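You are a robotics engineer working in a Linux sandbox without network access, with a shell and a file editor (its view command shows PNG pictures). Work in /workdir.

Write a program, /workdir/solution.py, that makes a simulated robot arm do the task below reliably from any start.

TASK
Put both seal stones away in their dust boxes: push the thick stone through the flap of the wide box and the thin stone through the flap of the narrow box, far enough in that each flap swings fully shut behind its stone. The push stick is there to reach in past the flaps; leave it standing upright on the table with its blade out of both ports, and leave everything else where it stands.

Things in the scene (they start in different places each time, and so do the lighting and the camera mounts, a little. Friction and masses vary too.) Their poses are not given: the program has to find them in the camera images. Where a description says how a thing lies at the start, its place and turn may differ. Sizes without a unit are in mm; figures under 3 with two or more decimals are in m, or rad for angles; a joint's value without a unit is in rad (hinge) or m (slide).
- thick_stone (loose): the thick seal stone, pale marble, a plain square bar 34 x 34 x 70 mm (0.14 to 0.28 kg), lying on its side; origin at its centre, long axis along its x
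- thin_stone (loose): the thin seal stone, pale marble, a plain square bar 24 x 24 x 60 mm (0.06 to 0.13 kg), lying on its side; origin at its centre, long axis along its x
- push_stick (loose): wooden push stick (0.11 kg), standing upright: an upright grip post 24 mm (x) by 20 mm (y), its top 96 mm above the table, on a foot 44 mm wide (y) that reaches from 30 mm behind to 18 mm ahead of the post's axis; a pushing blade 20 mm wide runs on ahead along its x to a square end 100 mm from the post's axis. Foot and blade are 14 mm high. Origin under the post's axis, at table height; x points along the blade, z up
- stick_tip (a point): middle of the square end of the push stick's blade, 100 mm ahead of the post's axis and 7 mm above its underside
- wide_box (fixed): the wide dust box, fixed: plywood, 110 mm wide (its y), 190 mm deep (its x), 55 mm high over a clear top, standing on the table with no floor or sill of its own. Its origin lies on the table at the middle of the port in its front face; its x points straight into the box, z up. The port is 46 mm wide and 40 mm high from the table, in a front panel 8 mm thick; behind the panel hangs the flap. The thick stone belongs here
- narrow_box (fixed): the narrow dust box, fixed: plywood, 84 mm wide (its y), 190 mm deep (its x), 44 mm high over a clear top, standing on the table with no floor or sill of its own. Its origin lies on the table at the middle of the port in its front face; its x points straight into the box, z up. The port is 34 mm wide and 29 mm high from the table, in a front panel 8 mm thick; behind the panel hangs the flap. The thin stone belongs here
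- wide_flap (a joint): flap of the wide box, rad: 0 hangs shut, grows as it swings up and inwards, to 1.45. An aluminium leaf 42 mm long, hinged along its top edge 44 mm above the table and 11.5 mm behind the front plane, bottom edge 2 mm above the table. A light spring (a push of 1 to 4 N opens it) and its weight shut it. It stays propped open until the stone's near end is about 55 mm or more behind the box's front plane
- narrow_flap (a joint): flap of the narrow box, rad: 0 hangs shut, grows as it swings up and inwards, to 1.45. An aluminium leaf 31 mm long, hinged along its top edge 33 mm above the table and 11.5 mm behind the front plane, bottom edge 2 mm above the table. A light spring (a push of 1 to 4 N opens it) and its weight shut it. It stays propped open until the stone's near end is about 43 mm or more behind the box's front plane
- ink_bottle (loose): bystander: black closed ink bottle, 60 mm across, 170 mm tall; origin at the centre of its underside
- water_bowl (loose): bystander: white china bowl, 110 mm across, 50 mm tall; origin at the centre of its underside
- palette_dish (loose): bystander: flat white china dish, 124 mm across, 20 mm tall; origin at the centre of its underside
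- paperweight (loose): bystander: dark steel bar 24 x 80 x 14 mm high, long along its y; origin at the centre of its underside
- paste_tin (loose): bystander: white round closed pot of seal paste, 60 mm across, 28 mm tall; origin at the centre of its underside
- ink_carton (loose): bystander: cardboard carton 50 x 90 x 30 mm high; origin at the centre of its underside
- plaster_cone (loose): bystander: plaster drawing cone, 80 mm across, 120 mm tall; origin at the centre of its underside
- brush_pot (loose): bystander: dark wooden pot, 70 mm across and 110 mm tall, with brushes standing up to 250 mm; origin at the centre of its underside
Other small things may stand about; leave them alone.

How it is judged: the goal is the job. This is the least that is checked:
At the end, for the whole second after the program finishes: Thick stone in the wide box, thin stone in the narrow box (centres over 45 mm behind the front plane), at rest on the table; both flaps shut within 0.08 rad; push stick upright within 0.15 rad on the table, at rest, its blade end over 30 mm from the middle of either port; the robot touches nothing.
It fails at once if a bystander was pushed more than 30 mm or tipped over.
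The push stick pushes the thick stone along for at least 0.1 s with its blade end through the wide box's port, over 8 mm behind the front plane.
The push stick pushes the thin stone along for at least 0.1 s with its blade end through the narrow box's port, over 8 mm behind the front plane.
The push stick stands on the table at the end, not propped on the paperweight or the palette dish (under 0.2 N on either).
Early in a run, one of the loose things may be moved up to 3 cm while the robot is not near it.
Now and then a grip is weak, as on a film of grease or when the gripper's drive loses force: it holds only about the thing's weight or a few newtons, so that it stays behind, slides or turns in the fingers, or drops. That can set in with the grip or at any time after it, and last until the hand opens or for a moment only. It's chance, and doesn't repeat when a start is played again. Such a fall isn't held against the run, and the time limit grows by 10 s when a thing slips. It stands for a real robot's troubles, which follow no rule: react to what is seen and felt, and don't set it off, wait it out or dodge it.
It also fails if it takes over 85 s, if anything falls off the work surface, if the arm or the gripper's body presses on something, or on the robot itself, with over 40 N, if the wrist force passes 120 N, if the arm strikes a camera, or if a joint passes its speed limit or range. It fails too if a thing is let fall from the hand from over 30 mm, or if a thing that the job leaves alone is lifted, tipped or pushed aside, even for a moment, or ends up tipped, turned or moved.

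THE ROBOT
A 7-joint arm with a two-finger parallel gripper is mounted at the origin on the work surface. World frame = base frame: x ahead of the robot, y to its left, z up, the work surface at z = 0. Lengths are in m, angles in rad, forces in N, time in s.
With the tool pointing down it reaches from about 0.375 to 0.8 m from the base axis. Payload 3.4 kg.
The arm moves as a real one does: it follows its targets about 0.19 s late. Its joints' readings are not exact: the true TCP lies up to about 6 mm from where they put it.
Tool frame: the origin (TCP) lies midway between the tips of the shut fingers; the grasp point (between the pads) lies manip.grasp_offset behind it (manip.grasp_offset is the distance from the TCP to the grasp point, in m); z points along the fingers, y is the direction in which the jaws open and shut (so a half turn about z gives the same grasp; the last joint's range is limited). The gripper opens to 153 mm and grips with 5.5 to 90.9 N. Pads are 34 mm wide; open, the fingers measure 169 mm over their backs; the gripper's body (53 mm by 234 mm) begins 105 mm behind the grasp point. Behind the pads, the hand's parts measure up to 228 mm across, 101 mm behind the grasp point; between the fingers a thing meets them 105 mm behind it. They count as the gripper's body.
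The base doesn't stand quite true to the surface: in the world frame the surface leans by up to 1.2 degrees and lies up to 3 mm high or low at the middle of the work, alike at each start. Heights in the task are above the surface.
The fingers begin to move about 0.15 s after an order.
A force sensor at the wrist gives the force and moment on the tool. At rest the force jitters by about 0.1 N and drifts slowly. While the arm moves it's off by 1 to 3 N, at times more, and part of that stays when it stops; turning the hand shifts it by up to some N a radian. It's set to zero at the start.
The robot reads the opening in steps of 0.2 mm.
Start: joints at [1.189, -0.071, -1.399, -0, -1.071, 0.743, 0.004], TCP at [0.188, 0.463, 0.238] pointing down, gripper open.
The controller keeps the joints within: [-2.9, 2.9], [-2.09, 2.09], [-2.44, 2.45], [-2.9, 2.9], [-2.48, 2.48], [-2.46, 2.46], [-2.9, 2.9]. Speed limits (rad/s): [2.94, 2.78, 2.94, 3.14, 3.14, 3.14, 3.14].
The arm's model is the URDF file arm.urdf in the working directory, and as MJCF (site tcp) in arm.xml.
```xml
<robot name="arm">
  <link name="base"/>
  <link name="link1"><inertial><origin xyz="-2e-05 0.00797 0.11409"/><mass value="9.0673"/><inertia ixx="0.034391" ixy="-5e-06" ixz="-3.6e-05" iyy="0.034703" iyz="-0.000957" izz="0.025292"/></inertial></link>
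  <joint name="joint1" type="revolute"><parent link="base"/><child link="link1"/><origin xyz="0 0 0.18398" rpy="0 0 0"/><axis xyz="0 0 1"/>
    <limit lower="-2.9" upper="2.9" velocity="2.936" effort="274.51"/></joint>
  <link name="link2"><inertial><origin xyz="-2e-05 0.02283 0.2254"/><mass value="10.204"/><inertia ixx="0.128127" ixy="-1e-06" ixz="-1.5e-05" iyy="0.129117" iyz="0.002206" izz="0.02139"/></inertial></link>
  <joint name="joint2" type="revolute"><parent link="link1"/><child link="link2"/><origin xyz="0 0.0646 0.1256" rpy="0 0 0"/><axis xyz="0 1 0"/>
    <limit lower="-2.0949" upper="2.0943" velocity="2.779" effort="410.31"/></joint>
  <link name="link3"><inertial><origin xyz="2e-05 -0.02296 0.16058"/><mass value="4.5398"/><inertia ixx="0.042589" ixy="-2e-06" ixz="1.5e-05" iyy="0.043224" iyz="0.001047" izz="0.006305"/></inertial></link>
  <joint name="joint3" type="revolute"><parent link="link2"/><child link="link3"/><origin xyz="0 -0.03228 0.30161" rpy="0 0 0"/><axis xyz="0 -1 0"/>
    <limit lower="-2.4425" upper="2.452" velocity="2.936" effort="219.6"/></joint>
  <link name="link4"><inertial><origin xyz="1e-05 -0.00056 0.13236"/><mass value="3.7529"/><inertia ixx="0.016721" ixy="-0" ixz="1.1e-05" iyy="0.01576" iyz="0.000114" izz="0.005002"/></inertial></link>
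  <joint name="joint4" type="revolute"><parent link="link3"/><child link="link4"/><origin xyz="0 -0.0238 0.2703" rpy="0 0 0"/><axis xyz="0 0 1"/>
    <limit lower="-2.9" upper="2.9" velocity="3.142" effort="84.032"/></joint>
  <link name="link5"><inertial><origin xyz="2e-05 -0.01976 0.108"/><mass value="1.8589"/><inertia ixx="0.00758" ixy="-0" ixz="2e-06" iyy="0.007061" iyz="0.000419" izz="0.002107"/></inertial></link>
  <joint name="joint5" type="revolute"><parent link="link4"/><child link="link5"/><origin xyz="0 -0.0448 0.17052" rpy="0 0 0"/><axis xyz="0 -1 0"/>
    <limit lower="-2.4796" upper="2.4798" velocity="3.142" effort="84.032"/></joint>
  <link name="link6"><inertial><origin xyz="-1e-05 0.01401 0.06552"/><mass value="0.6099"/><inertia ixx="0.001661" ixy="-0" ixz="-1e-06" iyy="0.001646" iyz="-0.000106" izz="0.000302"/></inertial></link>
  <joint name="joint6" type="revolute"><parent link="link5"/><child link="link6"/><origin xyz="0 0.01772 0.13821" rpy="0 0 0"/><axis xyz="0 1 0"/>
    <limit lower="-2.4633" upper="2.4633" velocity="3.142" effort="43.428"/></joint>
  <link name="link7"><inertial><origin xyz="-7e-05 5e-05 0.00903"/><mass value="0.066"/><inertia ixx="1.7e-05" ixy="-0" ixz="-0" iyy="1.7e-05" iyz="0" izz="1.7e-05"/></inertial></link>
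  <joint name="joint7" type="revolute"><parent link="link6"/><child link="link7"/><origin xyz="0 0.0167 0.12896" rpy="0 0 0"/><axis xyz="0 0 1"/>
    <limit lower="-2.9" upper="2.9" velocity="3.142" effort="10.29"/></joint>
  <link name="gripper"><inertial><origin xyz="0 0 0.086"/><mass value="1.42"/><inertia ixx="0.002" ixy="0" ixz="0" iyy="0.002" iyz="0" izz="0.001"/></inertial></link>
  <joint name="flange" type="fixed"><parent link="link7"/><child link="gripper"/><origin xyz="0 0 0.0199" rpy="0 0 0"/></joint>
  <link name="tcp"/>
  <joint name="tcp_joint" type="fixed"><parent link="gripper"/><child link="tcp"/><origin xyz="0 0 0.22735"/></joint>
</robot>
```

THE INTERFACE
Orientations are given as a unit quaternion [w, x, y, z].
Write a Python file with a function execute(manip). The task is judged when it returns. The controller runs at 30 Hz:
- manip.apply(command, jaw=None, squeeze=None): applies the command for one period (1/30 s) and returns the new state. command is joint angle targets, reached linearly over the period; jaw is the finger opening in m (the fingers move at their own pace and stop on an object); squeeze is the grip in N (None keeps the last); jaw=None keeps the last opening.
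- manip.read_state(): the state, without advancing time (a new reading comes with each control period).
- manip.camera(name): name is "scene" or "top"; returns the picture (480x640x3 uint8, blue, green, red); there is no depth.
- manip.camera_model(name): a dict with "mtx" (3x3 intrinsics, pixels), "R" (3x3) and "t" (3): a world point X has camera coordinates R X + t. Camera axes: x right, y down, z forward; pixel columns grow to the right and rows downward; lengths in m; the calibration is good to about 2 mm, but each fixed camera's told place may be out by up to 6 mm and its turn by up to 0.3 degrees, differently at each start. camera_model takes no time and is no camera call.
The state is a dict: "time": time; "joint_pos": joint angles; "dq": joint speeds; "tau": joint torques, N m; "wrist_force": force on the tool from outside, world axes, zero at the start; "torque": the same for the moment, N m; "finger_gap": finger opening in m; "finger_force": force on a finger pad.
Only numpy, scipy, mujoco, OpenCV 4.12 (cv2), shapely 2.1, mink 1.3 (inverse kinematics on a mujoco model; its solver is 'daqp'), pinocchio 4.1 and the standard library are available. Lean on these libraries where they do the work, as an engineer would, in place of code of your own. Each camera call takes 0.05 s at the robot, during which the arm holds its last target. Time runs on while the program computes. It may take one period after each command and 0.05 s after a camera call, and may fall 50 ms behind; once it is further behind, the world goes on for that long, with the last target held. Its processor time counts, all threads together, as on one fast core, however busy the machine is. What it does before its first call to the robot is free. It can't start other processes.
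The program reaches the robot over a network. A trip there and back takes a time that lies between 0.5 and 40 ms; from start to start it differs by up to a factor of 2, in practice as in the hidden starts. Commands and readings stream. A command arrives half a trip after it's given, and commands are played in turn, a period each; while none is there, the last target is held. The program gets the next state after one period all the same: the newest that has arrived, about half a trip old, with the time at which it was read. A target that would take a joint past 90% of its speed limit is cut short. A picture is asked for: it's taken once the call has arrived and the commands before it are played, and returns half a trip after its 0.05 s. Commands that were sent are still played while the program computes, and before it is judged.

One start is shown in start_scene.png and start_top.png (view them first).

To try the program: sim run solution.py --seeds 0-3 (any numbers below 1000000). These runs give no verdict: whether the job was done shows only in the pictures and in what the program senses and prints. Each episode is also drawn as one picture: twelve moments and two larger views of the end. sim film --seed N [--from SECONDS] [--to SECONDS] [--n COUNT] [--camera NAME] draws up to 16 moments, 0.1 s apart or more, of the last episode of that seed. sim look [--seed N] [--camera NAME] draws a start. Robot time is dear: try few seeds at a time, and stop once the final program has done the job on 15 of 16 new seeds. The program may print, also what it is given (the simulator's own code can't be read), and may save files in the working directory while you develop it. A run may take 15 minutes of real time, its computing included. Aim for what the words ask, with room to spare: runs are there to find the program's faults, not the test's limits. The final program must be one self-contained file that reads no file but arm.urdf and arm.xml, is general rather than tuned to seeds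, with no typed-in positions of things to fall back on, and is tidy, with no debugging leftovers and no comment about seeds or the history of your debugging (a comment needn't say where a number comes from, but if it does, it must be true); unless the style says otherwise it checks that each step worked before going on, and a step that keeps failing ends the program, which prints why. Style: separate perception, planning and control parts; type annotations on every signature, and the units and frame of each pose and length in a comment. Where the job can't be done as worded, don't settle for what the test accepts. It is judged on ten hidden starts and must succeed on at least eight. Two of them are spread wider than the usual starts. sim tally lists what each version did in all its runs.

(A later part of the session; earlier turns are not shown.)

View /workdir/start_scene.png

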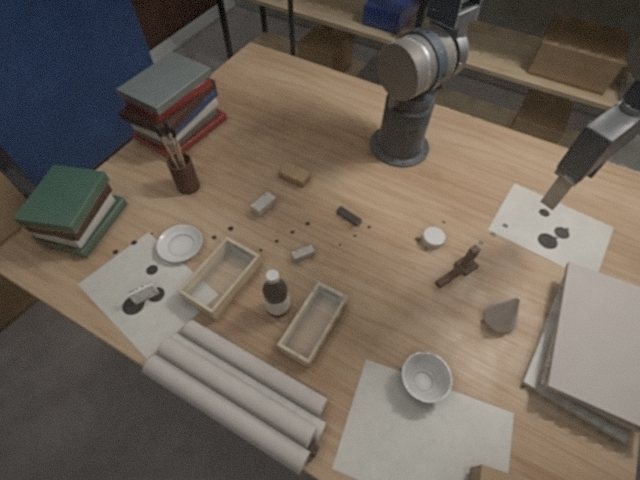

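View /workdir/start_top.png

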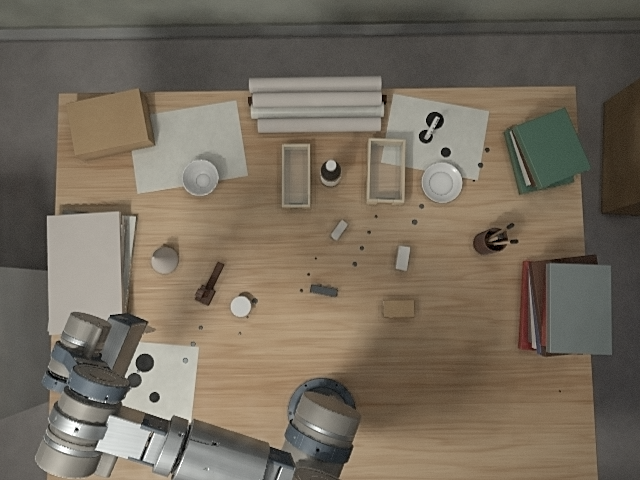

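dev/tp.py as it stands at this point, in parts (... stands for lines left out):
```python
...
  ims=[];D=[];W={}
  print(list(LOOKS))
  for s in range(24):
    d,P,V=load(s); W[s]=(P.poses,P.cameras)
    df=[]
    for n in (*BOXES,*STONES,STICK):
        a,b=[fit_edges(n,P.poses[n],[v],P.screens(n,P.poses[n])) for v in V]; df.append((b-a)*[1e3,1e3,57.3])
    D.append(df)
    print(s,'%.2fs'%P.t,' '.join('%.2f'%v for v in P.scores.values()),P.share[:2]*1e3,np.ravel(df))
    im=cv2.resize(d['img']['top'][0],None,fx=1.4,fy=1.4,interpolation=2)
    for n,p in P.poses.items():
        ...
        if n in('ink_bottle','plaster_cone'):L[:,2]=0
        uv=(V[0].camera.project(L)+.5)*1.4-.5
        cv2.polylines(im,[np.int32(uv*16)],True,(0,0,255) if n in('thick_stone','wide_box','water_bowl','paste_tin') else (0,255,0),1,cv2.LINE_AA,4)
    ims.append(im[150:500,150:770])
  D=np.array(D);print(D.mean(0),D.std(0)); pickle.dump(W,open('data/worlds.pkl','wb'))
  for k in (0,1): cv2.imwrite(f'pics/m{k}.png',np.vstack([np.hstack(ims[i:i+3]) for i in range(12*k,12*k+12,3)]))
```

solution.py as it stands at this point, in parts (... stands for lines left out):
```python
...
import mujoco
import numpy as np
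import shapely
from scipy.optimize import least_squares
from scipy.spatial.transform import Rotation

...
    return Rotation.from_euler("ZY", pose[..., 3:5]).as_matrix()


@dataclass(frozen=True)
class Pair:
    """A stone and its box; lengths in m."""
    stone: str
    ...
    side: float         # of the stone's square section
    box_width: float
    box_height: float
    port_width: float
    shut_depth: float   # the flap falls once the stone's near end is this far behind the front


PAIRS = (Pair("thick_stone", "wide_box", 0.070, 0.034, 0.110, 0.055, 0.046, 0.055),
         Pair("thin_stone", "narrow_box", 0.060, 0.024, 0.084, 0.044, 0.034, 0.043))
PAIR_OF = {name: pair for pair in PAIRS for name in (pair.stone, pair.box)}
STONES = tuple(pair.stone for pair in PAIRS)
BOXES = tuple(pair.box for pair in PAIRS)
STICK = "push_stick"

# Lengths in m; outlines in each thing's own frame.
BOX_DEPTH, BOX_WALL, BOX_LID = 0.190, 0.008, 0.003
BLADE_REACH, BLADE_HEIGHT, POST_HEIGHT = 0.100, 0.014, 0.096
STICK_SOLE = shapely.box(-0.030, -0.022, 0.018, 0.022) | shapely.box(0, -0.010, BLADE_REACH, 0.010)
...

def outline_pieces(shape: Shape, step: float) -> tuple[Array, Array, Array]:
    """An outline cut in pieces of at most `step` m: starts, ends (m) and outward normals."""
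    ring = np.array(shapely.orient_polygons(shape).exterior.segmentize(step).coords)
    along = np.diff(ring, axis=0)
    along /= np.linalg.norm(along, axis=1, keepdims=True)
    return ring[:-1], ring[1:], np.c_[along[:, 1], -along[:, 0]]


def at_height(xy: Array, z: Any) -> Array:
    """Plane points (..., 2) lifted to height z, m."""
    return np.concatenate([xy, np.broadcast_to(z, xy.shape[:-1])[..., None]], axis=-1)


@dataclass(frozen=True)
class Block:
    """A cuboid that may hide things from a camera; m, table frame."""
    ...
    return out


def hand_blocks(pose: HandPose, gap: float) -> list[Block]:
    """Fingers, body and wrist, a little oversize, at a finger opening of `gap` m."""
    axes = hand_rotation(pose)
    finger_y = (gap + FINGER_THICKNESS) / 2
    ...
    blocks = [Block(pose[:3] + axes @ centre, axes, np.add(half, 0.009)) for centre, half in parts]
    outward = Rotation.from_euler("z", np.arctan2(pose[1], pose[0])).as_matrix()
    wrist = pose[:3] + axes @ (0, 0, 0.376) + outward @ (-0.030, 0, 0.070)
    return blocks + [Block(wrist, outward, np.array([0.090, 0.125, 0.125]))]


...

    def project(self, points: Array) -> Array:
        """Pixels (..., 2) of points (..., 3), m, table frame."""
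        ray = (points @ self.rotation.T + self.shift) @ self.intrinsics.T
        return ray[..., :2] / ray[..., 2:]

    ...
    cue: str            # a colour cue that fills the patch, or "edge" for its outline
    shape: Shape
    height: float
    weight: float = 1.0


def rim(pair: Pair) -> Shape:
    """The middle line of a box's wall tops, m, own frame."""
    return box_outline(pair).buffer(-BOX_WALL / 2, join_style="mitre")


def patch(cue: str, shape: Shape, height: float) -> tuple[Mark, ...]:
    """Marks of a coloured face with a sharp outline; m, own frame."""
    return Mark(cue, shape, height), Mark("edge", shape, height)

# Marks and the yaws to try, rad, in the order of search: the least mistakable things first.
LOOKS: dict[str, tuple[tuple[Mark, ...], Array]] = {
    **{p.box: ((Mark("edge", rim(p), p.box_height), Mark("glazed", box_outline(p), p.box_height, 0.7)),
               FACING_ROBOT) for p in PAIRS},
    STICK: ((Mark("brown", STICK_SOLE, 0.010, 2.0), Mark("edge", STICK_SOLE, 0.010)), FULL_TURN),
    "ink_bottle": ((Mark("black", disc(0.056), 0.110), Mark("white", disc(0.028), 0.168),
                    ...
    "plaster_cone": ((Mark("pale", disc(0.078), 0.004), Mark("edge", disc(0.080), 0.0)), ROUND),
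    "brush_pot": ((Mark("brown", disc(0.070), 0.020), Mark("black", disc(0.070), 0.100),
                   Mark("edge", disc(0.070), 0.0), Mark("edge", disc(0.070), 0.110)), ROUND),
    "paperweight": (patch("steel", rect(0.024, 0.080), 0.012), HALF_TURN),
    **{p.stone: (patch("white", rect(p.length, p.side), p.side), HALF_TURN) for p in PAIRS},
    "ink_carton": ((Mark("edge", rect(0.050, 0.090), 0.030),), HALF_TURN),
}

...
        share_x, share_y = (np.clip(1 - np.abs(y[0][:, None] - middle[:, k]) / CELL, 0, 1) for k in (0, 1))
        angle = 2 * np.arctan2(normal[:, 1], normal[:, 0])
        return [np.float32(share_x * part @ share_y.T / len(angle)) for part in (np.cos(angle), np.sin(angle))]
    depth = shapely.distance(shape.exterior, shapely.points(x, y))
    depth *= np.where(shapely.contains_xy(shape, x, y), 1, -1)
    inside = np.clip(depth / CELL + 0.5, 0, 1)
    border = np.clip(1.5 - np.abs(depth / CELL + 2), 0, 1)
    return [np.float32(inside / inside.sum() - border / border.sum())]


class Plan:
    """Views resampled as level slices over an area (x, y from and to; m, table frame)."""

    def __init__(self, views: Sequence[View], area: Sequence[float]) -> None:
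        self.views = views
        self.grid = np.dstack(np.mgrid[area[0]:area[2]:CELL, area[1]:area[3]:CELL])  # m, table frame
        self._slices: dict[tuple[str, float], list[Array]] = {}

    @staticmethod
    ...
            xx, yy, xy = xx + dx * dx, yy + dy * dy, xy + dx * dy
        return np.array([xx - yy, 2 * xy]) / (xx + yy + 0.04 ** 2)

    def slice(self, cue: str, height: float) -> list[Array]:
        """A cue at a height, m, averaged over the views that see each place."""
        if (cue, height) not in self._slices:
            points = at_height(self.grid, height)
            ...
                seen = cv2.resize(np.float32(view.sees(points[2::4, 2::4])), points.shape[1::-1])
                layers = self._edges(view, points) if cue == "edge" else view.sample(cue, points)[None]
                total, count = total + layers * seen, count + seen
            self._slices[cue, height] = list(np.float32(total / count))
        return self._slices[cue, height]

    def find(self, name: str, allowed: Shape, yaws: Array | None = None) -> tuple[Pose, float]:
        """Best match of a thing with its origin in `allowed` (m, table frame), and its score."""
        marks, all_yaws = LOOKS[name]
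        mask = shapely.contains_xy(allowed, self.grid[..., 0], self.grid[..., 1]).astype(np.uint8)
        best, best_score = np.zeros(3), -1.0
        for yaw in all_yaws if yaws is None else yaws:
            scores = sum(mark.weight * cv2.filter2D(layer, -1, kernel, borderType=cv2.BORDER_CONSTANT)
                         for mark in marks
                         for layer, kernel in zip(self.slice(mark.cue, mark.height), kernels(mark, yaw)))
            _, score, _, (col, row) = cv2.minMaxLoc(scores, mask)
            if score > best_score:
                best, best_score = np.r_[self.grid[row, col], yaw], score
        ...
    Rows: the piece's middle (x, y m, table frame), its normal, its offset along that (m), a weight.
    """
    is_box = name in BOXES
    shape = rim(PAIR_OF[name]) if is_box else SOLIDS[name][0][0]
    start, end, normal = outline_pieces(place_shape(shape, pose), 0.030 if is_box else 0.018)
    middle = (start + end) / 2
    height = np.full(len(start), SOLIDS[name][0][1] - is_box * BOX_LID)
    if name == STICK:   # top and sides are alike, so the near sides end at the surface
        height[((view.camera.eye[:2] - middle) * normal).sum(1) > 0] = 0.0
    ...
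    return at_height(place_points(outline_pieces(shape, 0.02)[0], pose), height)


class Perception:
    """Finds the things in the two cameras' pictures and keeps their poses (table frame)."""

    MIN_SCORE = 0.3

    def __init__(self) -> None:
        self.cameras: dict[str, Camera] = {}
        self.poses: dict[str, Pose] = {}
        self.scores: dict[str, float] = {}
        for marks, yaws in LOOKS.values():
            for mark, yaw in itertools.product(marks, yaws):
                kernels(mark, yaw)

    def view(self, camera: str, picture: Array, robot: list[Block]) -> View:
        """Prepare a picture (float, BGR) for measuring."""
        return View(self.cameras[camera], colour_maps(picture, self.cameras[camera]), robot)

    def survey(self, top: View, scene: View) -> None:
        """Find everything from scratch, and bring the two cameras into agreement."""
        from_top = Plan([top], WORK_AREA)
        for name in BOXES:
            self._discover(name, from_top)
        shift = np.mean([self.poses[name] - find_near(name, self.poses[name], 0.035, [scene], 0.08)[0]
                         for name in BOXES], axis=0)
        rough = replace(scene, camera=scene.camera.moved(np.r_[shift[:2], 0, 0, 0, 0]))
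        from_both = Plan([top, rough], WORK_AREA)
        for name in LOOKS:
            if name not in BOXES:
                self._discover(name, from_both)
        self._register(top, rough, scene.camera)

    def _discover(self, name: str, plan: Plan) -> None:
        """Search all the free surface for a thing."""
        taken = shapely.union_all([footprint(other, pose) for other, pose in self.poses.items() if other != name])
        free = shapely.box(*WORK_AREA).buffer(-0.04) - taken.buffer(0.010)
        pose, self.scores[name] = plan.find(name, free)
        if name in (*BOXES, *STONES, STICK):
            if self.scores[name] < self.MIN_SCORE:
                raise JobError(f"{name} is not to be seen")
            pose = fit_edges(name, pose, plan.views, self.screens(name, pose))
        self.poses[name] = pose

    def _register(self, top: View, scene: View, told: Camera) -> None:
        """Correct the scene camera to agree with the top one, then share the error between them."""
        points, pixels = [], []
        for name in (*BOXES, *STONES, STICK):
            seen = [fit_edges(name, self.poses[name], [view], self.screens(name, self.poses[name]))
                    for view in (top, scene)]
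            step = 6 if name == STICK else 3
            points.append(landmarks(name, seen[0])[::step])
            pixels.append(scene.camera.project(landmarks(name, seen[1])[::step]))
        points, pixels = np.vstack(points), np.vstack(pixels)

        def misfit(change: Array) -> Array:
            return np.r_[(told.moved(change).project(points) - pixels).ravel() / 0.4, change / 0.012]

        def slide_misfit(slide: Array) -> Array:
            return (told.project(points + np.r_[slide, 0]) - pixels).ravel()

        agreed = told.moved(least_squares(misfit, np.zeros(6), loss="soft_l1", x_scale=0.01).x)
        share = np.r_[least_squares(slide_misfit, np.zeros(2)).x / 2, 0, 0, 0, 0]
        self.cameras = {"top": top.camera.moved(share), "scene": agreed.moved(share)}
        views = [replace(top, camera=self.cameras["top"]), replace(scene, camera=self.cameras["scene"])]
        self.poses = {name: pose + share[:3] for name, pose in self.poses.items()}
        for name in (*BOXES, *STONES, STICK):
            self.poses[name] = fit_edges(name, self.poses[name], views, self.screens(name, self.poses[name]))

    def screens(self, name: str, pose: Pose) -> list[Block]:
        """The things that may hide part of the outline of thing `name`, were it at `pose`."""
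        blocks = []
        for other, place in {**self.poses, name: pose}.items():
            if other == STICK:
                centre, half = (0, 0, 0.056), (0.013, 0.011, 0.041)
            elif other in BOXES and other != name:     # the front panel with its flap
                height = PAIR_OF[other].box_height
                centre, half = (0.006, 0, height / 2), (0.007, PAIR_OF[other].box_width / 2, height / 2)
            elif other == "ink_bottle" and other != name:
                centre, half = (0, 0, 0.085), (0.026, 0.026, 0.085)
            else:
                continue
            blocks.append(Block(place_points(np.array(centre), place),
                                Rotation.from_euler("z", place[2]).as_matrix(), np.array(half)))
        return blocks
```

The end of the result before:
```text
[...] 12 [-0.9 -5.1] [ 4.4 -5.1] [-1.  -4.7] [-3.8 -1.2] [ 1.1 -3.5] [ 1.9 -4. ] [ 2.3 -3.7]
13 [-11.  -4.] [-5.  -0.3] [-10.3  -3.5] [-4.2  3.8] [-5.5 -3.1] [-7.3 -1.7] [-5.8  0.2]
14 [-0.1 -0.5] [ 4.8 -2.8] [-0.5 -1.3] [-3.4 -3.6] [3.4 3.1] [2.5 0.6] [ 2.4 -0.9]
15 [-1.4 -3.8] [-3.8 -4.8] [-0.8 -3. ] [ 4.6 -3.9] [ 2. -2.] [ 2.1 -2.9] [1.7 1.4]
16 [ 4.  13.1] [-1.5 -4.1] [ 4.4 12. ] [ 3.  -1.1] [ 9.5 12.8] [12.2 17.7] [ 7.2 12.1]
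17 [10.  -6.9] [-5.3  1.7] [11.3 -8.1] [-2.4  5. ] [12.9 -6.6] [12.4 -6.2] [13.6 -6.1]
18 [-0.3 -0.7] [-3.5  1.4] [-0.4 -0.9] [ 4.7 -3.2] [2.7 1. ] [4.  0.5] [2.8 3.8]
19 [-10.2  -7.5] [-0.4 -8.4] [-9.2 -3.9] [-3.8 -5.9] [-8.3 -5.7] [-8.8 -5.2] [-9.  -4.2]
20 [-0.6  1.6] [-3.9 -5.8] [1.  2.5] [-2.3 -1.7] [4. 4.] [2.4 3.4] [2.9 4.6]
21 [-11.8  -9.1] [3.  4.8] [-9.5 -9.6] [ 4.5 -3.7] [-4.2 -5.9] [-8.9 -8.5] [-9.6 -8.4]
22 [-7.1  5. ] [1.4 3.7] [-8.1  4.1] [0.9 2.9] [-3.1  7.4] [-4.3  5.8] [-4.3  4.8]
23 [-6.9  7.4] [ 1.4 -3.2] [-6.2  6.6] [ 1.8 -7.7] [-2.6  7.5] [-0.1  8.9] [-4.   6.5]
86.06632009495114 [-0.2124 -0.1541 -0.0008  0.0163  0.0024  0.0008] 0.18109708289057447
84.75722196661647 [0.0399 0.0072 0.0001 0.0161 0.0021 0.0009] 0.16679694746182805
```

```bash
cd /workdir; python - <<'E'
import re
a=open('src/a_common.py').read(); b=open('src/b_perception.py').read()
def sub(s,x,y):
    assert s.count(x)==1,x; return s.replace(x,y)
def between(s,x,y,new):
    i=s.index(x); j=s.index(y,i); return s[:i]+new+s[j:]
a=sub(a,"BOX_DEPTH, BOX_WALL, BOX_LID = 0.190, 0.008, 0.003","BOX_DEPTH, BOX_WALL = 0.190, 0.008")
a=sub(a,"from scipy.optimize","from scipy import fft\nfrom scipy.optimize")
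a=between(a,"    ring = np.array(shapely.orient","\n\ndef at_height",'''    rings = [np.array(ring.coords) for ring in shapely.get_rings(shapely.orient_polygons(shape).segmentize(step))]
    start, end = np.vstack([ring[:-1] for ring in rings]), np.vstack([ring[1:] for ring in rings])
    along = (end - start) / np.linalg.norm(end - start, axis=1, keepdims=True)
    return start, end, np.c_[along[:, 1], -along[:, 0]]
''')
a=sub(a,"    port_width: float\n","    port_width: float\n    port_height: float\n")
a=sub(a,"0.046, 0.055)","0.046, 0.040, 0.055)"); a=sub(a,"0.034, 0.043)","0.034, 0.029, 0.043)")
a=sub(a,"def hand_blocks(","def robot_blocks(")
a=sub(a,"Fingers, body and wrist,","Fingers, body, wrist and arm,")
a=sub(a,"    return blocks + [Block(wrist, outward, np.array([0.090, 0.125, 0.125]))]",
'''    return blocks + [Block(wrist, outward, np.array([0.090, 0.125, 0.125])),
                     Block(np.r_[wrist[:2] / 2, 0.62], outward, np.array([np.hypot(*wrist[:2]) / 2, 0.11, 0.18]))]''')
a=sub(a,"STICK = \"push_stick\"\n","STICK = \"push_stick\"\nWORKPIECES = (*BOXES, *STONES, STICK)\n")
b=between(b,"        ray = (points @ self.rotation.T","    def moved",'''        matrix = self.intrinsics @ np.c_[self.rotation, self.shift]
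        return cv2.perspectiveTransform(points.reshape(1, -1, 3), matrix).reshape(*points.shape[:-1], 2)

    def locate(self, pixels: Array, heights: Array) -> Array:
        """Places (n, 2), m, table frame, of points seen at pixels (n, 2) and known heights, m."""
        rays = at_height(pixels, 1.0) @ np.linalg.inv(self.intrinsics).T @ self.rotation
        return self.eye[:2] + rays[:, :2] * ((heights - self.eye[2]) / rays[:, 2])[:, None]

    def over_surface(self, surface: Array) -> Camera:
        """The camera in the frame of a surface given as [height at MIDDLE m, x slope, y slope]."""
        lean, pivot = lean_rotation(surface[1:]), np.r_[MIDDLE, 0]
        origin = pivot - lean @ pivot + (0, 0, surface[0])
        return Camera(self.intrinsics, self.rotation @ lean, self.shift + self.rotation @ origin)

''')
a=sub(a,"@dataclass(frozen=True)\nclass Pair",'''def lean_rotation(slope: Array) -> Array:
    """Rotation that lays the level plane on a surface with the given x and y slopes."""
    return Rotation.from_rotvec([slope[1], -slope[0], 0]).as_matrix()


MIDDLE = np.array([0.5, 0.0])   # m, base frame: the point about which the surface's lean is reckoned


@dataclass(frozen=True)
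class Pair''')
b=sub(b,'''            "glazed":''','''            "wood": np.float32((np.abs(cool) < 0.12) & (np.abs(ruddy) < 0.05) & (shade < 0.7)),
            "glazed":''')
b=sub(b,"    weight: float = 1.0\n","    weight: float = 1.0\n    stands_out: bool = True     # whether the cue is absent just around the patch\n")
b=sub(b,"ROUND = ",'''def bare_around(shape: Shape) -> Mark:
    """Mark of bare table all round an outline; m, own frame."""
    return Mark("wood", shape.buffer(0.025) - shape.buffer(0.005), 0.012, 0.5, stands_out=False)


ROUND = ''')
b=sub(b,'''    **{p.box: ((Mark("edge", rim(p), p.box_height), Mark("glazed", box_outline(p), p.box_height, 0.7)),
               FACING_ROBOT) for p in PAIRS},''','''    **{p.box: ((Mark("edge", box_outline(p) - box_outline(p).buffer(-BOX_WALL), p.box_height),
                Mark("glazed", box_outline(p), p.box_height, 0.7)), FACING_ROBOT) for p in PAIRS},''')
b=sub(b,'(patch("steel", rect(0.024, 0.080), 0.012), HALF','((*patch("steel", rect(0.024, 0.080), 0.012), bare_around(rect(0.024, 0.080))), HALF')
b=sub(b,'0.030),), HALF','0.030), bare_around(rect(0.050, 0.090))), HALF')
b=between(b,"def rim(","def patch(","")
b=sub(b,"rim(PAIR_OF[name]) if is_box else SOLIDS[name][0][0]",'SOLIDS[name][0][0].buffer(-is_box * BOX_WALL / 2)')
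b=sub(b," - is_box * BOX_LID","")
b=sub(b,"shape.exterior, shapely.points","shape.boundary, shapely.points")
b=sub(b,"- border / border.sum()","- mark.stands_out * border / border.sum()")
b=sub(b,"        self._slices: dict","        self._size = [fft.next_fast_len(n + 16, real=True) for n in self.grid.shape[:2]]\n        self._spectra: dict")
b=b.replace("_slices","_spectra").replace("def slice(","def spectra(").replace("A cue at a height, m, averaged","Fourier transforms of a cue at a height, m, averaged")
b=sub(b,"list(np.float32(total / count))","list(fft.rfft2(np.float32(total / count), self._size))")
b=between(b,"            scores = sum(mark.weight * cv2","            _, score, _",'''            product = sum(mark.weight * spectrum * self._transform(kernel) for mark in marks
                          for spectrum, kernel in zip(self.spectra(mark.cue, mark.height), kernels(mark, yaw)))
            scores = fft.irfft2(product, self._size)[:mask.shape[0], :mask.shape[1]]
''')
b=sub(b,"    def find(self",'''    def _transform(self, kernel: Array) -> Array:
        """What to multiply a spectrum by to correlate it with a centred kernel."""
        padded = np.zeros(self._size, np.float32)
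        mirrored = len(kernel) // 2 - np.arange(len(kernel))
        padded[np.ix_(mirrored, mirrored)] = kernel
        return fft.rfft2(padded)

    def find(self''')
b=b.replace("class Plan:","class Search:").replace("Plan(","Search(").replace("plan: Plan","search: Search").replace("plan = ","search = ").replace("plan.","search.")
b=between(b,"class Perception:","    def screens",'''class Perception:
    """Finds the things in the two cameras' pictures and keeps track of them."""

    MIN_SCORE = 0.3

    def __init__(self) -> None:
        self.cameras: dict[str, Camera] = {}
        self.poses: dict[str, Pose] = {}
        self.strays: list[Shape] = []       # outlines of small unlisted things, m, table frame
        self.surface = np.zeros(3)          # height at MIDDLE (m, base frame), x slope, y slope
        self.scores: dict[str, float] = {}
        for marks, yaws in LOOKS.values():
            for mark, yaw in itertools.product(marks, yaws):
                kernels(mark, yaw)

    def view(self, camera: str, picture: Array, robot: list[Block]) -> View:
        """Prepare a picture (float, BGR) for measuring."""
        return View(self.cameras[camera], colour_maps(picture, self.cameras[camera]), robot)

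    def survey(self, top: View, scene: View) -> None:
        """Find everything from scratch, and bring the two cameras into agreement."""
        from_top = Search([top], WORK_AREA)
        for name in BOXES:
            self.discover(name, from_top)
        shift = np.mean([self.poses[name] - find_near(name, self.poses[name], 0.035, [scene], 0.08)[0]
                         for name in BOXES], axis=0)
        rough = replace(scene, camera=scene.camera.moved(np.r_[shift[:2], 0, 0, 0, 0]))
        from_both = Search([top, rough], WORK_AREA)
        for name in LOOKS:
            if name not in BOXES:
                self.discover(name, from_both)
        self._register([top, rough])
        views = [replace(top, camera=self.cameras["top"]), replace(scene, camera=self.cameras["scene"])]
        for name, pose in self.poses.items():
            pose[:2] = views[0].camera.locate(top.camera.project(at_height(pose[None, :2], 0.0)), np.zeros(1))[0]
        for name in WORKPIECES:
            self.poses[name] = self._refine(name, self.poses[name], views)
        self._find_strays(views[0])

    def discover(self, name: str, search: Search) -> None:
        """Search all the free surface for a thing."""
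        taken = shapely.union_all([footprint(other, pose) for other, pose in self.poses.items() if other != name])
        girth = SOLIDS[name][0][0].exterior.distance(shapely.Point(0, 0))
        pose, self.scores[name] = search.find(name, shapely.box(*WORK_AREA).buffer(-0.04) - taken.buffer(girth - CELL))
        if name in WORKPIECES and self.scores[name] < self.MIN_SCORE:
            raise JobError(f"{name} is not to be seen")
        self.poses[name] = self._refine(name, pose, search.views)

    def track(self, name: str, views: Sequence[View], radius: float = 0.04, swing: float = 0.4) -> bool:
        """Find a thing again within `radius` m and `swing` rad of its last pose, if it is in sight."""
        outline = landmarks(name, self.poses[name])
        views = [view for view in views if view.sees(outline).mean() > 0.9]
        if not views:
            return False
        pose, score = find_near(name, self.poses[name], radius, views, swing)
        if score < (self.MIN_SCORE if name in WORKPIECES else 0.75 * self.scores[name]):
            return False
        self.poses[name] = self._refine(name, pose, views)
        return True

    def _refine(self, name: str, pose: Pose, views: Sequence[View]) -> Pose:
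        """A workpiece's pose from its edges; the coarse match is enough for a bystander."""
        return fit_edges(name, pose, views, self.screens(name, pose)) if name in WORKPIECES else pose

    def _register(self, views: Sequence[View]) -> None:
        """Fit both cameras' errors and the surface so that the workpieces agree in the two views."""
        heights = np.array([SOLIDS[name][0][1] for name in WORKPIECES])
        pixels = [view.camera.project(np.array([landmarks(name, self._refine(name, self.poses[name], [view])).mean(0)
                                                for name in WORKPIECES])) for view in views]
        told = [self.cameras["top"], self.cameras["scene"]]
        spread = np.r_[([0.003] * 3 + [0.0025] * 3) * 2, 0.002, 0.012, 0.012]   # m and rad

        def corrected(errors: Array) -> list[Camera]:
            *changes, surface = np.split(errors * spread, [6, 12])
            return [camera.moved(change).over_surface(surface) for camera, change in zip(told, changes)]

        def misfit(errors: Array) -> Array:
            first, second = (camera.locate(seen, heights) for camera, seen in zip(corrected(errors), pixels))
            return np.r_[(first - second).ravel() / 0.0005, errors]

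        best = least_squares(misfit, np.zeros(len(spread)), loss="soft_l1", f_scale=2.0).x
        self.cameras = dict(zip(("top", "scene"), corrected(best)))
        self.surface = (best * spread)[12:]

    def _find_strays(self, top: View) -> None:
        """Note patches that are not wood, not a listed thing, and in size between a blot and a sheet."""
        grid = Search([top], WORK_AREA).grid
        foreign = np.uint8(top.sample("wood", at_height(grid, 0.015)) < 0.5)
        foreign = cv2.morphologyEx(foreign, cv2.MORPH_OPEN, np.ones((3, 3), np.uint8))
        known = shapely.union_all([footprint(name, pose) for name, pose in self.poses.items()])
        for contour in cv2.findContours(foreign, cv2.RETR_EXTERNAL, cv2.CHAIN_APPROX_SIMPLE)[0]:
            shape = shapely.multipoints(grid[contour[:, 0, 1], contour[:, 0, 0]]).convex_hull
            if 0.020 ** 2 < shape.area < 0.100 ** 2 and shape.distance(known) > 0.008:
                self.strays.append(shape)

''')
open('src/a_common.py','w').write(a); open('src/b_perception.py','w').write(b)
t=open('dev/tp.py').read().replace('hand_blocks','robot_blocks').replace("P.share[:2]*1e3","P.surface*1e3,len(P.strays)").replace("(P.poses,P.cameras)","(P.poses,P.cameras,P.strays)")
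t=t.replace("    ims.append(","    for sh in P.strays: cv2.polylines(im,[np.int32(V[0].camera.project(at_height(np.array(sh.exterior.coords),.015))*1.4)],True,(255,0,0),2)\n    ims.append(")
open('dev/tp.py','w').write(t)
E
cat src/*.py > solution.py; OMP_NUM_THREADS=1 python dev/tp.py
```

View /workdir/pics/m0.png

View /workdir/pics/m1.png

```text
['wide_box', 'narrow_box', 'push_stick', 'ink_bottle', 'palette_dish', 'water_bowl', 'paste_tin', 'plaster_cone', 'brush_pot', 'paperweight', 'thick_stone', 'thin_stone', 'ink_carton']
0 1.24s 0.75 0.76 0.57 0.72 0.61 0.53 0.84 0.50 0.48 0.72 0.81 0.68 0.58 [0.8 6.3 7.7] 0 [ 0.7  0.8 -0.3 -0.2 -0.2 -0.1  0.   0.2 -0.4 -0.   0.1 -0.3 -0.8 -0.4 -0.5]
1 1.21s 0.78 0.75 0.76 0.69 0.78 0.63 0.82 0.61 0.47 0.81 0.76 0.78 0.61 [-0.7  3.8  3.3] 0 [ 0.6 -0.3  0.1 -0.2 -0.1 -0.1  0.2 -0.   0.3 -0.2  0.2  0.3 -0.3  0.3  0.2]
2 1.13s 0.76 0.57 0.69 0.70 0.76 0.63 0.82 0.62 0.46 0.76 0.73 0.72 0.60 [-0.2  6.   4.7] 0 [-0.3  0.8 -0.3  0.1 -0.8  0.4  0.4 -0.6 -0.8  0.1 -0.1  1.2 -0.5  0.8 -0.1]
3 1.10s 0.67 0.68 0.74 0.69 0.56 0.62 0.77 0.57 0.45 0.71 0.81 0.66 0.63 [-0.2  8.4  2.3] 1 [-0.1 -0.1 -0.1  0.3  0.6 -0.1  0.2 -0.2  0.3  0.4  0.2 -0.9 -1.  -0.2 -0.2]
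4 1.19s 0.73 0.56 0.71 0.72 0.75 0.52 0.87 0.60 0.44 0.67 0.77 0.71 0.69 [0.7 2.  7. ] 1 [-0.   0.6 -0.2  0.4  0.3 -0.4 -0.2  0.1  1.1  0.1  0.   0.3 -0.   0.3  0.5]
5 1.17s 0.82 0.81 0.72 0.73 0.61 0.68 0.83 0.49 0.43 0.72 0.76 0.72 0.61 [0.1 6.4 0.4] 0 [ 0.2  0.1 -0.1 -0.   0.7 -0.2  0.3 -0.1  0.1  0.4  0.  -0.5 -1.   0.2 -0.6]
6 1.10s 0.65 0.58 0.62 0.68 0.63 0.64 0.80 0.53 0.38 0.71 0.81 0.75 0.74 [-0.1  1.7  0. ] 0 [-0.8  0.1 -0.1  0.8  0.4 -0.3  0.3 -0.8 -0.4  0.5  0.3 -0.4  0.1  0.3 -0.9]
7 1.11s 0.72 0.71 0.77 0.70 0.64 0.53 0.77 0.66 0.43 0.72 0.72 0.70 0.64 [ 0.1  8.2 -1.9] 1 [ 0.2  0.1  0.1 -0.2 -0.2 -0.1  0.2  0.5  0.1  0.  -0.1  0.2 -0.4 -0.2  0.1]
8 1.11s 0.66 0.63 0.63 0.68 0.73 0.57 0.81 0.70 0.39 0.74 0.79 0.76 0.67 [-0.4 10.6 -7.2] 0 [-0.1  0.4 -0.1  0.3  0.7 -0.3 -0.3 -0.2 -0.3  0.1  0.  -0.   0.3  0.   0.3]
9 1.17s 0.69 0.64 0.70 0.63 0.74 0.54 0.76 0.60 0.42 0.76 0.71 0.83 0.61 [0.4 6.4 4.4] 0 [ 0.   0.  -0.2 -0.2  0.3 -0.   0.2  0.1 -1.  -0.  -0.2  0.1  0.7  0.5 -0.3]
10 1.28s 0.76 0.81 0.67 0.72 0.72 0.78 0.77 0.57 0.46 0.71 0.81 0.75 0.58 [-0.2  4.8  1.8] 0 [-0.2  0.5 -0.2  0.2  0.6 -0.5  0.3  0.2 -0.6 -0.1  0.   0.8 -0.1 -0.1  0. ]
11 0.97s 0.77 0.76 0.78 0.68 0.74 0.77 0.86 0.66 0.43 0.72 0.76 0.74 0.66 [-0.2  1.6  2.1] 0 [ 0.6 -0.1  0.1 -0.1  0.2 -0.2  0.5  0.  -0.9 -0.8  0.2 -0.1 -0.2 -0.   0.1]
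12 1.12s 0.85 0.64 0.54 0.70 0.57 0.64 0.82 0.74 0.42 0.68 0.82 0.84 0.59 [-0.1  8.4  0. ] 0 [-0.   0.5 -0.3  0.1 -0.  -0.1 -0.4  0.3  0.6  0.1  0.   0.4  0.2  0.1  0. ]
13 1.14s 0.75 0.81 0.66 0.68 0.82 0.80 0.79 0.54 0.51 0.77 0.78 0.78 0.59 [ 0.2 11.1  0.7] 0 [-0.   0.1 -0.3  0.2  0.5 -0.1  0.  -0.3  0.6 -0.2  0.2  0.1  0.2  0.3 -0.2]
14 1.09s 0.68 0.83 0.68 0.64 0.57 0.71 0.81 0.68 0.41 0.70 0.82 0.76 0.63 [-0.3  4.7  5.2] 1 [ 0.  -0.2  0.1 -0.2  0.1 -0.  -0.1  0.2  0.6  0.3 -0.2  0.5 -0.  -0.2 -0.3]
15 1.14s 0.68 0.54 0.65 0.70 0.70 0.63 0.83 0.72 0.49 0.74 0.78 0.78 0.56 [-0.2  3.3  5.1] 1 [-0.3  0.6 -0.3  0.4  0.2 -0.3  0.  -0.4  0.6  0.4 -0.2 -0.3 -0.4  0.3 -0.5]
16 1.16s 0.79 0.82 0.68 0.74 0.86 0.58 0.61 0.69 0.42 0.73 0.78 0.65 0.60 [-1.2  2.1 -9.9] 0 [ 0.2  1.3 -0.4 -0.4  0.3 -0.4  1.2  0.7  0.5  0.2 -0.2 -0.2 -0.9 -0.4 -0.4]
17 1.19s 0.82 0.72 0.67 0.68 0.68 0.67 0.81 0.45 0.40 0.74 0.73 0.75 0.64 [-0.3  6.1  3. ] 0 [-0.2  0.4 -0.2  0.4 -0.1 -0.2  0.1 -0.1 -0.1 -0.4 -0.   0.6 -0.6 -0.3  0.3]
18 1.09s 0.82 0.74 0.76 0.72 0.76 0.50 0.74 0.66 0.43 0.63 0.79 0.83 0.63 [-0.3  6.8  0.9] 1 [ 0.5  0.2 -0.3 -0.4  0.2 -0.  -0.1 -0.1  0.1  0.1 -0.  -0.4 -0.2  0.3  0.1]
19 1.13s 0.64 0.68 0.72 0.66 0.72 0.66 0.83 0.66 0.50 0.78 0.78 0.73 0.65 [ 0.7  3.1 -0.4] 0 [-0.2  0.4 -0.4  0.7  0.7  0.1  0.3  0.3  0.7 -0.3 -0.2 -0.9 -0.2 -0.2 -0.6]
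20 1.08s 0.86 0.74 0.60 0.73 0.62 0.66 0.85 0.71 0.37 0.72 0.82 0.82 0.64 [-0.  11.1 -2.3] 0 [-0.3  0.3 -0.2  0.4 -0.4  0.2 -0.1 -0.1 -0.2 -0.3 -0.2 -1.1 -0.6  0.2  0.5]
21 1.15s 0.66 0.76 0.68 0.68 0.46 0.48 0.76 0.67 0.40 0.74 0.72 0.77 0.63 [ 0.5 12.3  9.6] 0 [ 0.1  0.5 -0.1  0.3  0.  -0.  -0.3 -0.   0.4 -1.  -0.5 -0.   0.1 -0.4 -0.3]
22 1.25s 0.81 0.63 0.66 0.69 0.57 0.51 0.77 0.61 0.42 0.69 0.66 0.76 0.62 [-0.2  5.7  1. ] 1 [-0.   0.3 -0.1 -0.2  0.   0.  -0.1 -0.  -0.1  0.2 -0.   1.8 -0.4 -0.2  0.9]
23 1.30s 0.75 0.71 0.71 0.71 0.55 0.57 0.81 0.67 0.41 0.70 0.82 0.75 0.59 [-0.1  9.3  1.4] 2 [ 0.2  0.9 -0.1 -0.2  0.  -0.1 -0.4 -0.3 -0.   0.3  0.2  1.  -0.  -0.4  0.4]
[[ 0.   0.3 -0.2]
 [ 0.1  0.2 -0.1]
 [ 0.1 -0.   0.1]
 [-0.  -0.   0.1]
 [-0.3  0.  -0.1]] [[0.3 0.4 0.1]
 [0.3 0.4 0.2]
 [0.3 0.3 0.6]
 [0.4 0.2 0.7]
 [0.4 0.3 0.4]]
```

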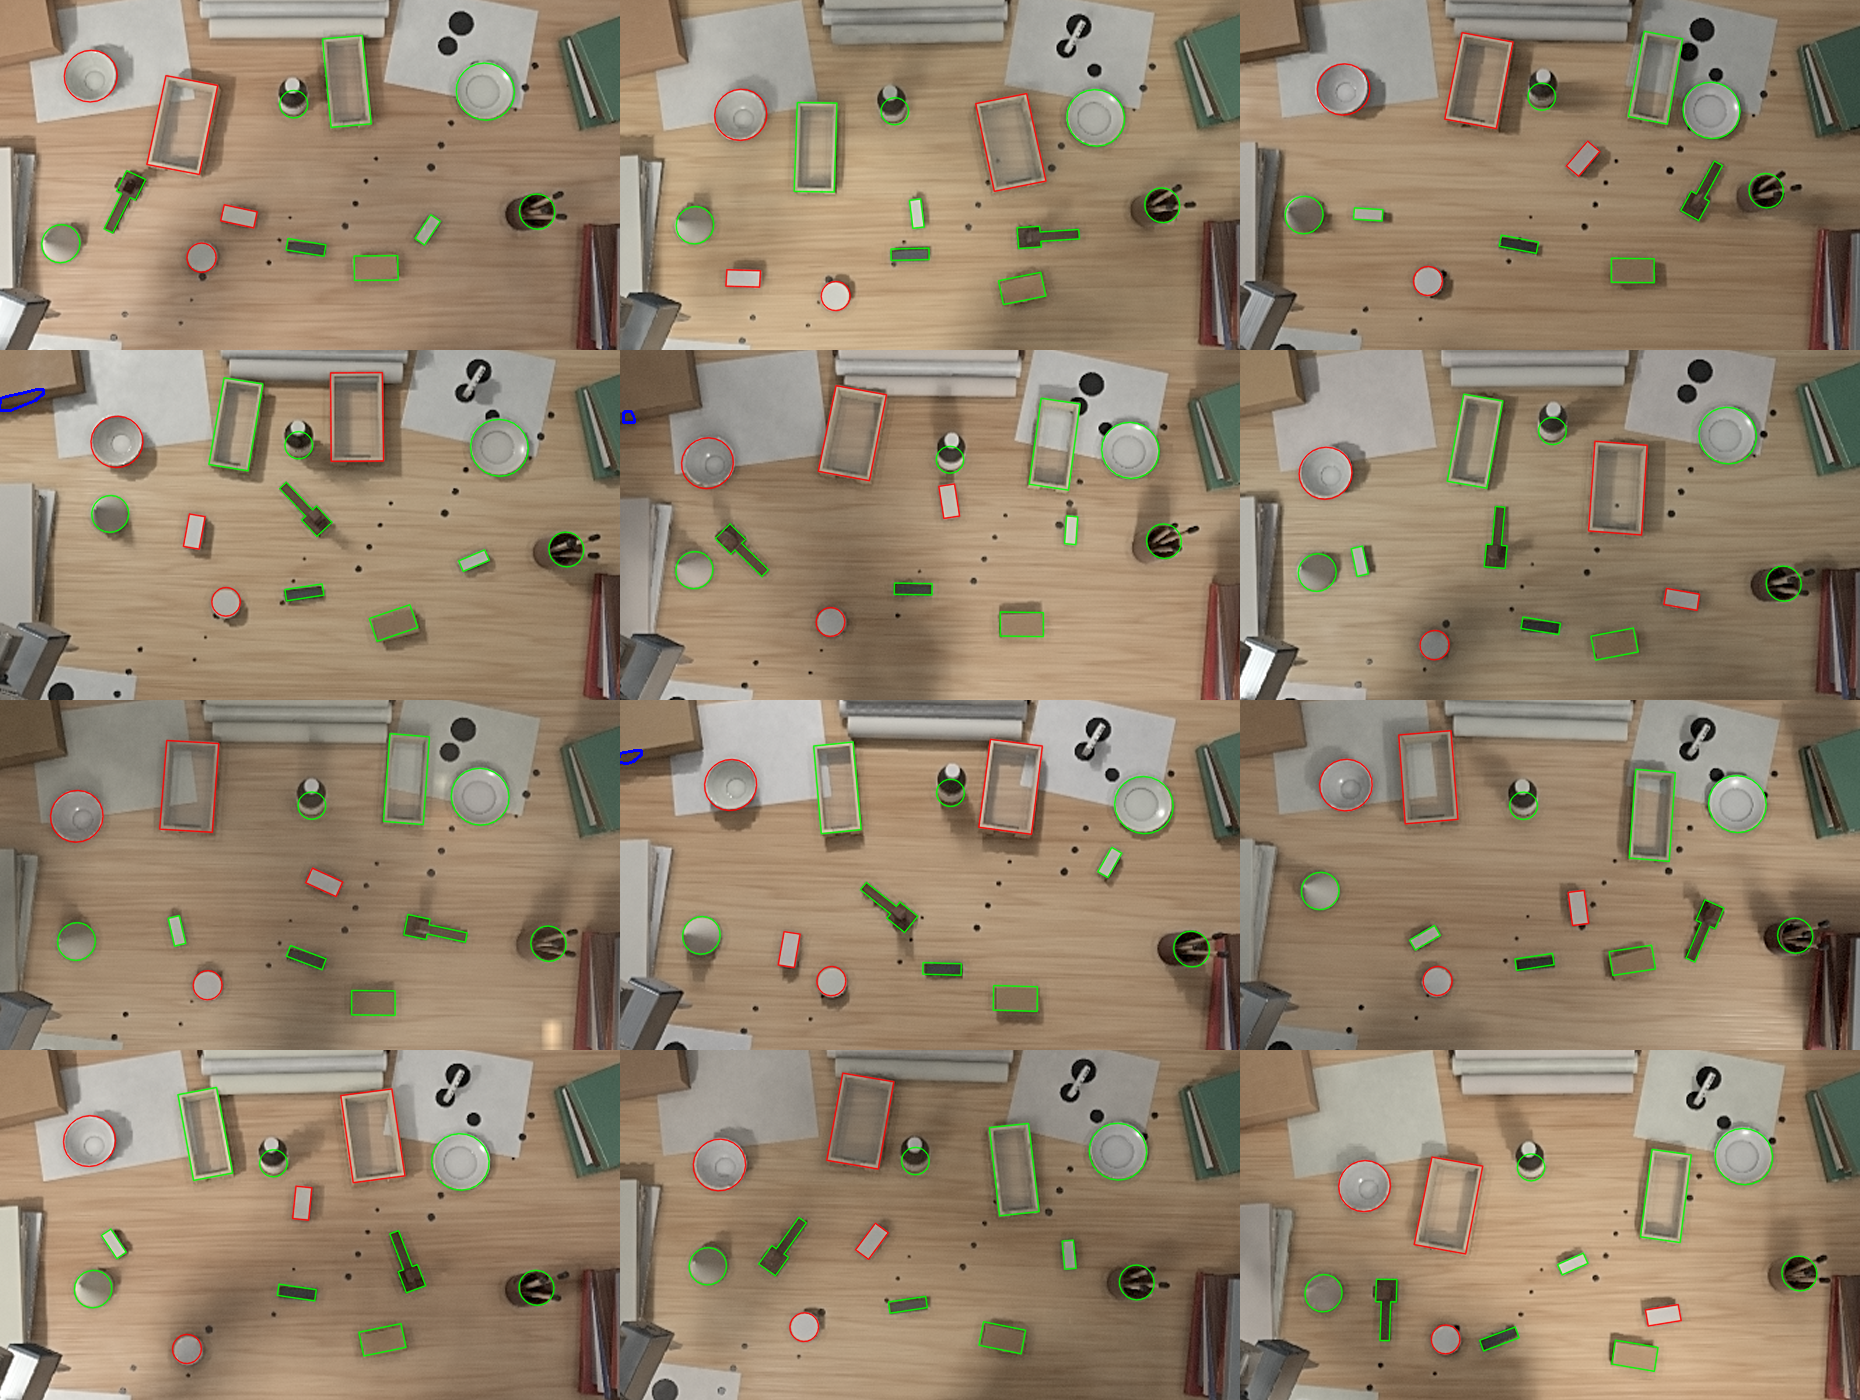

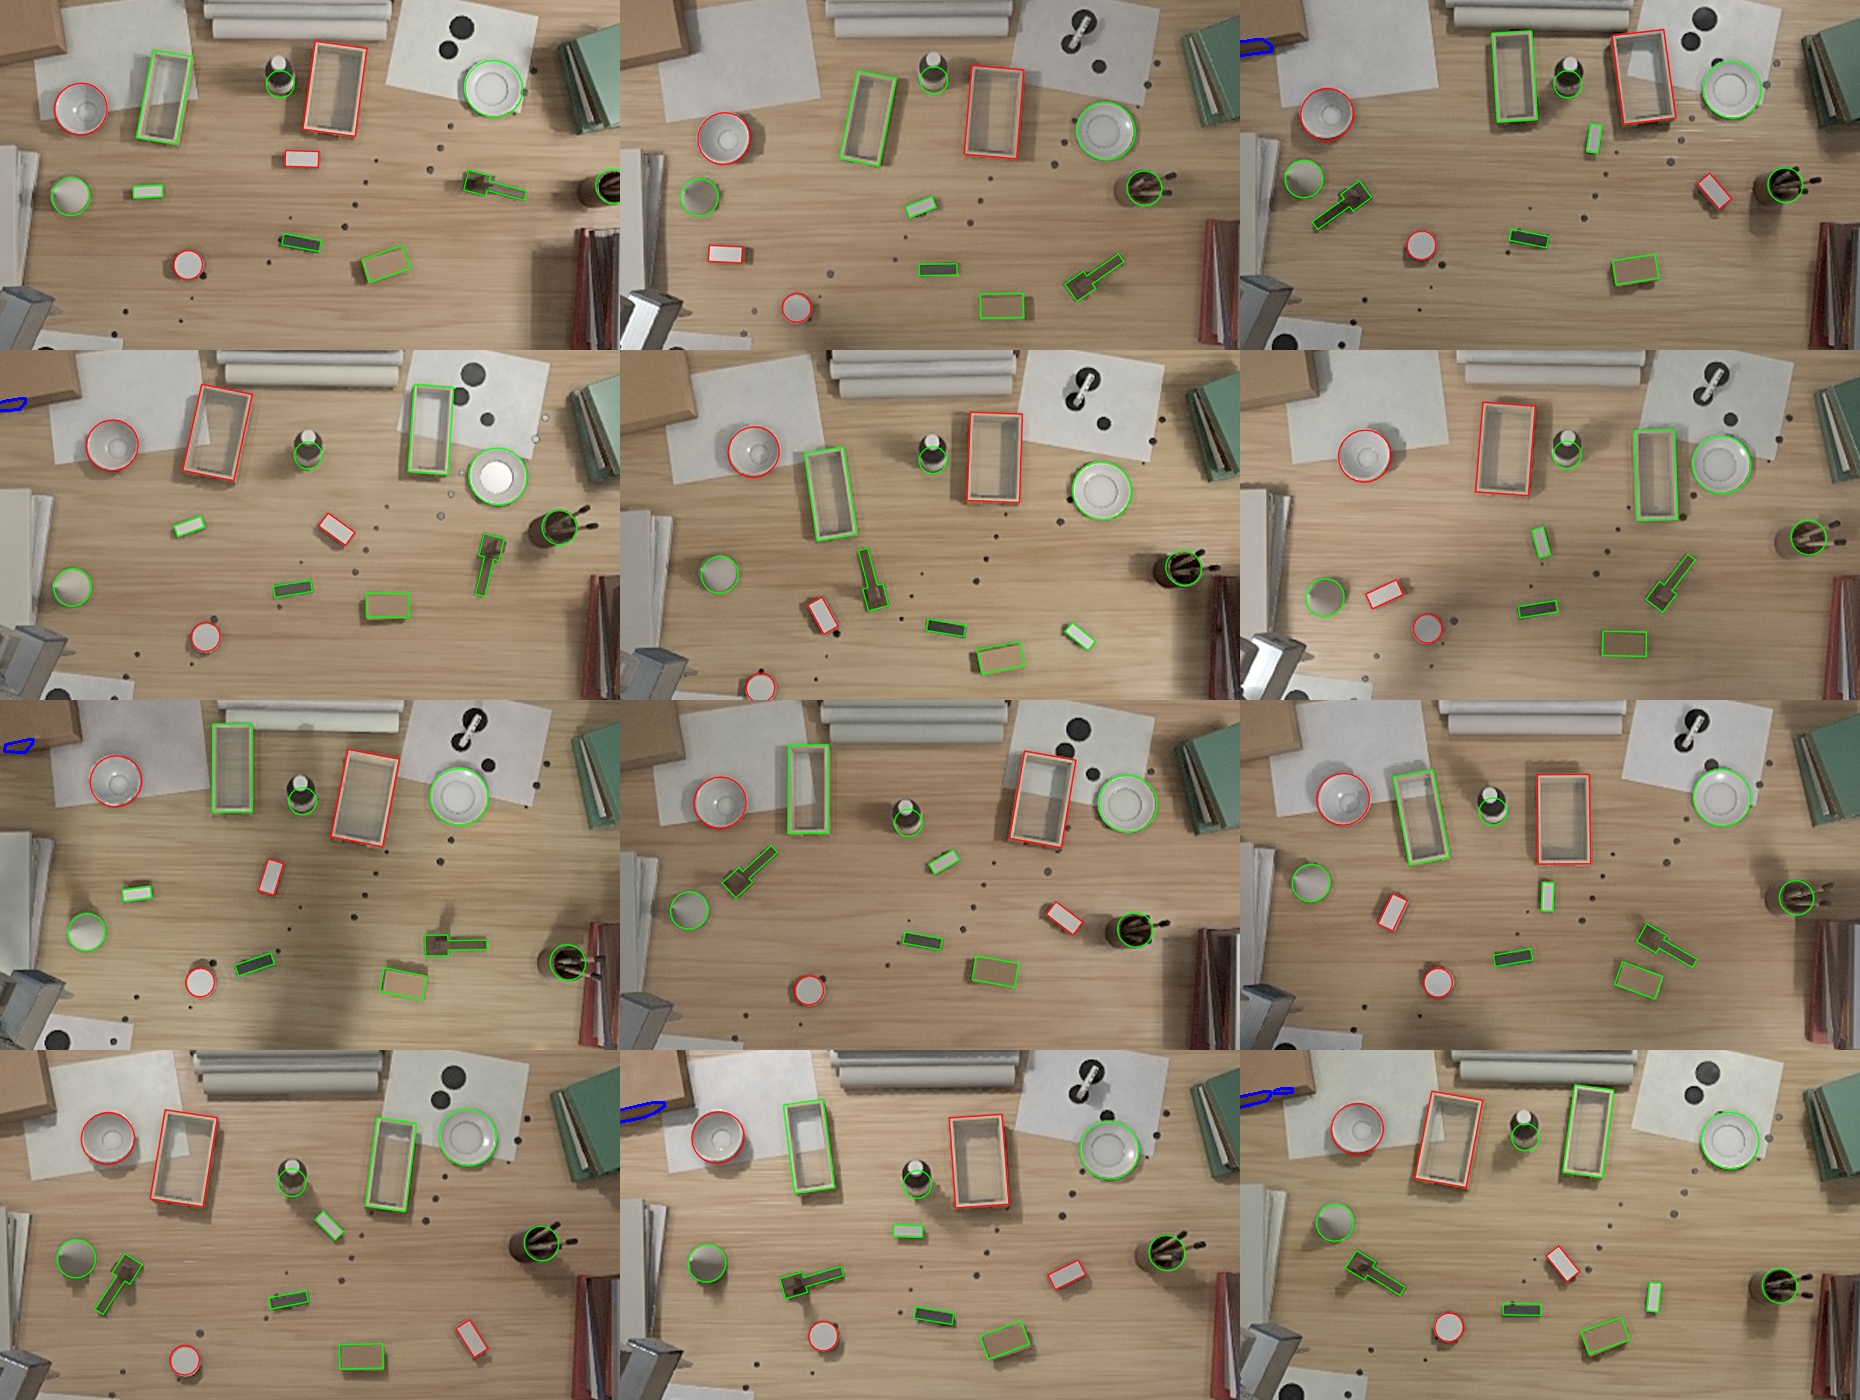

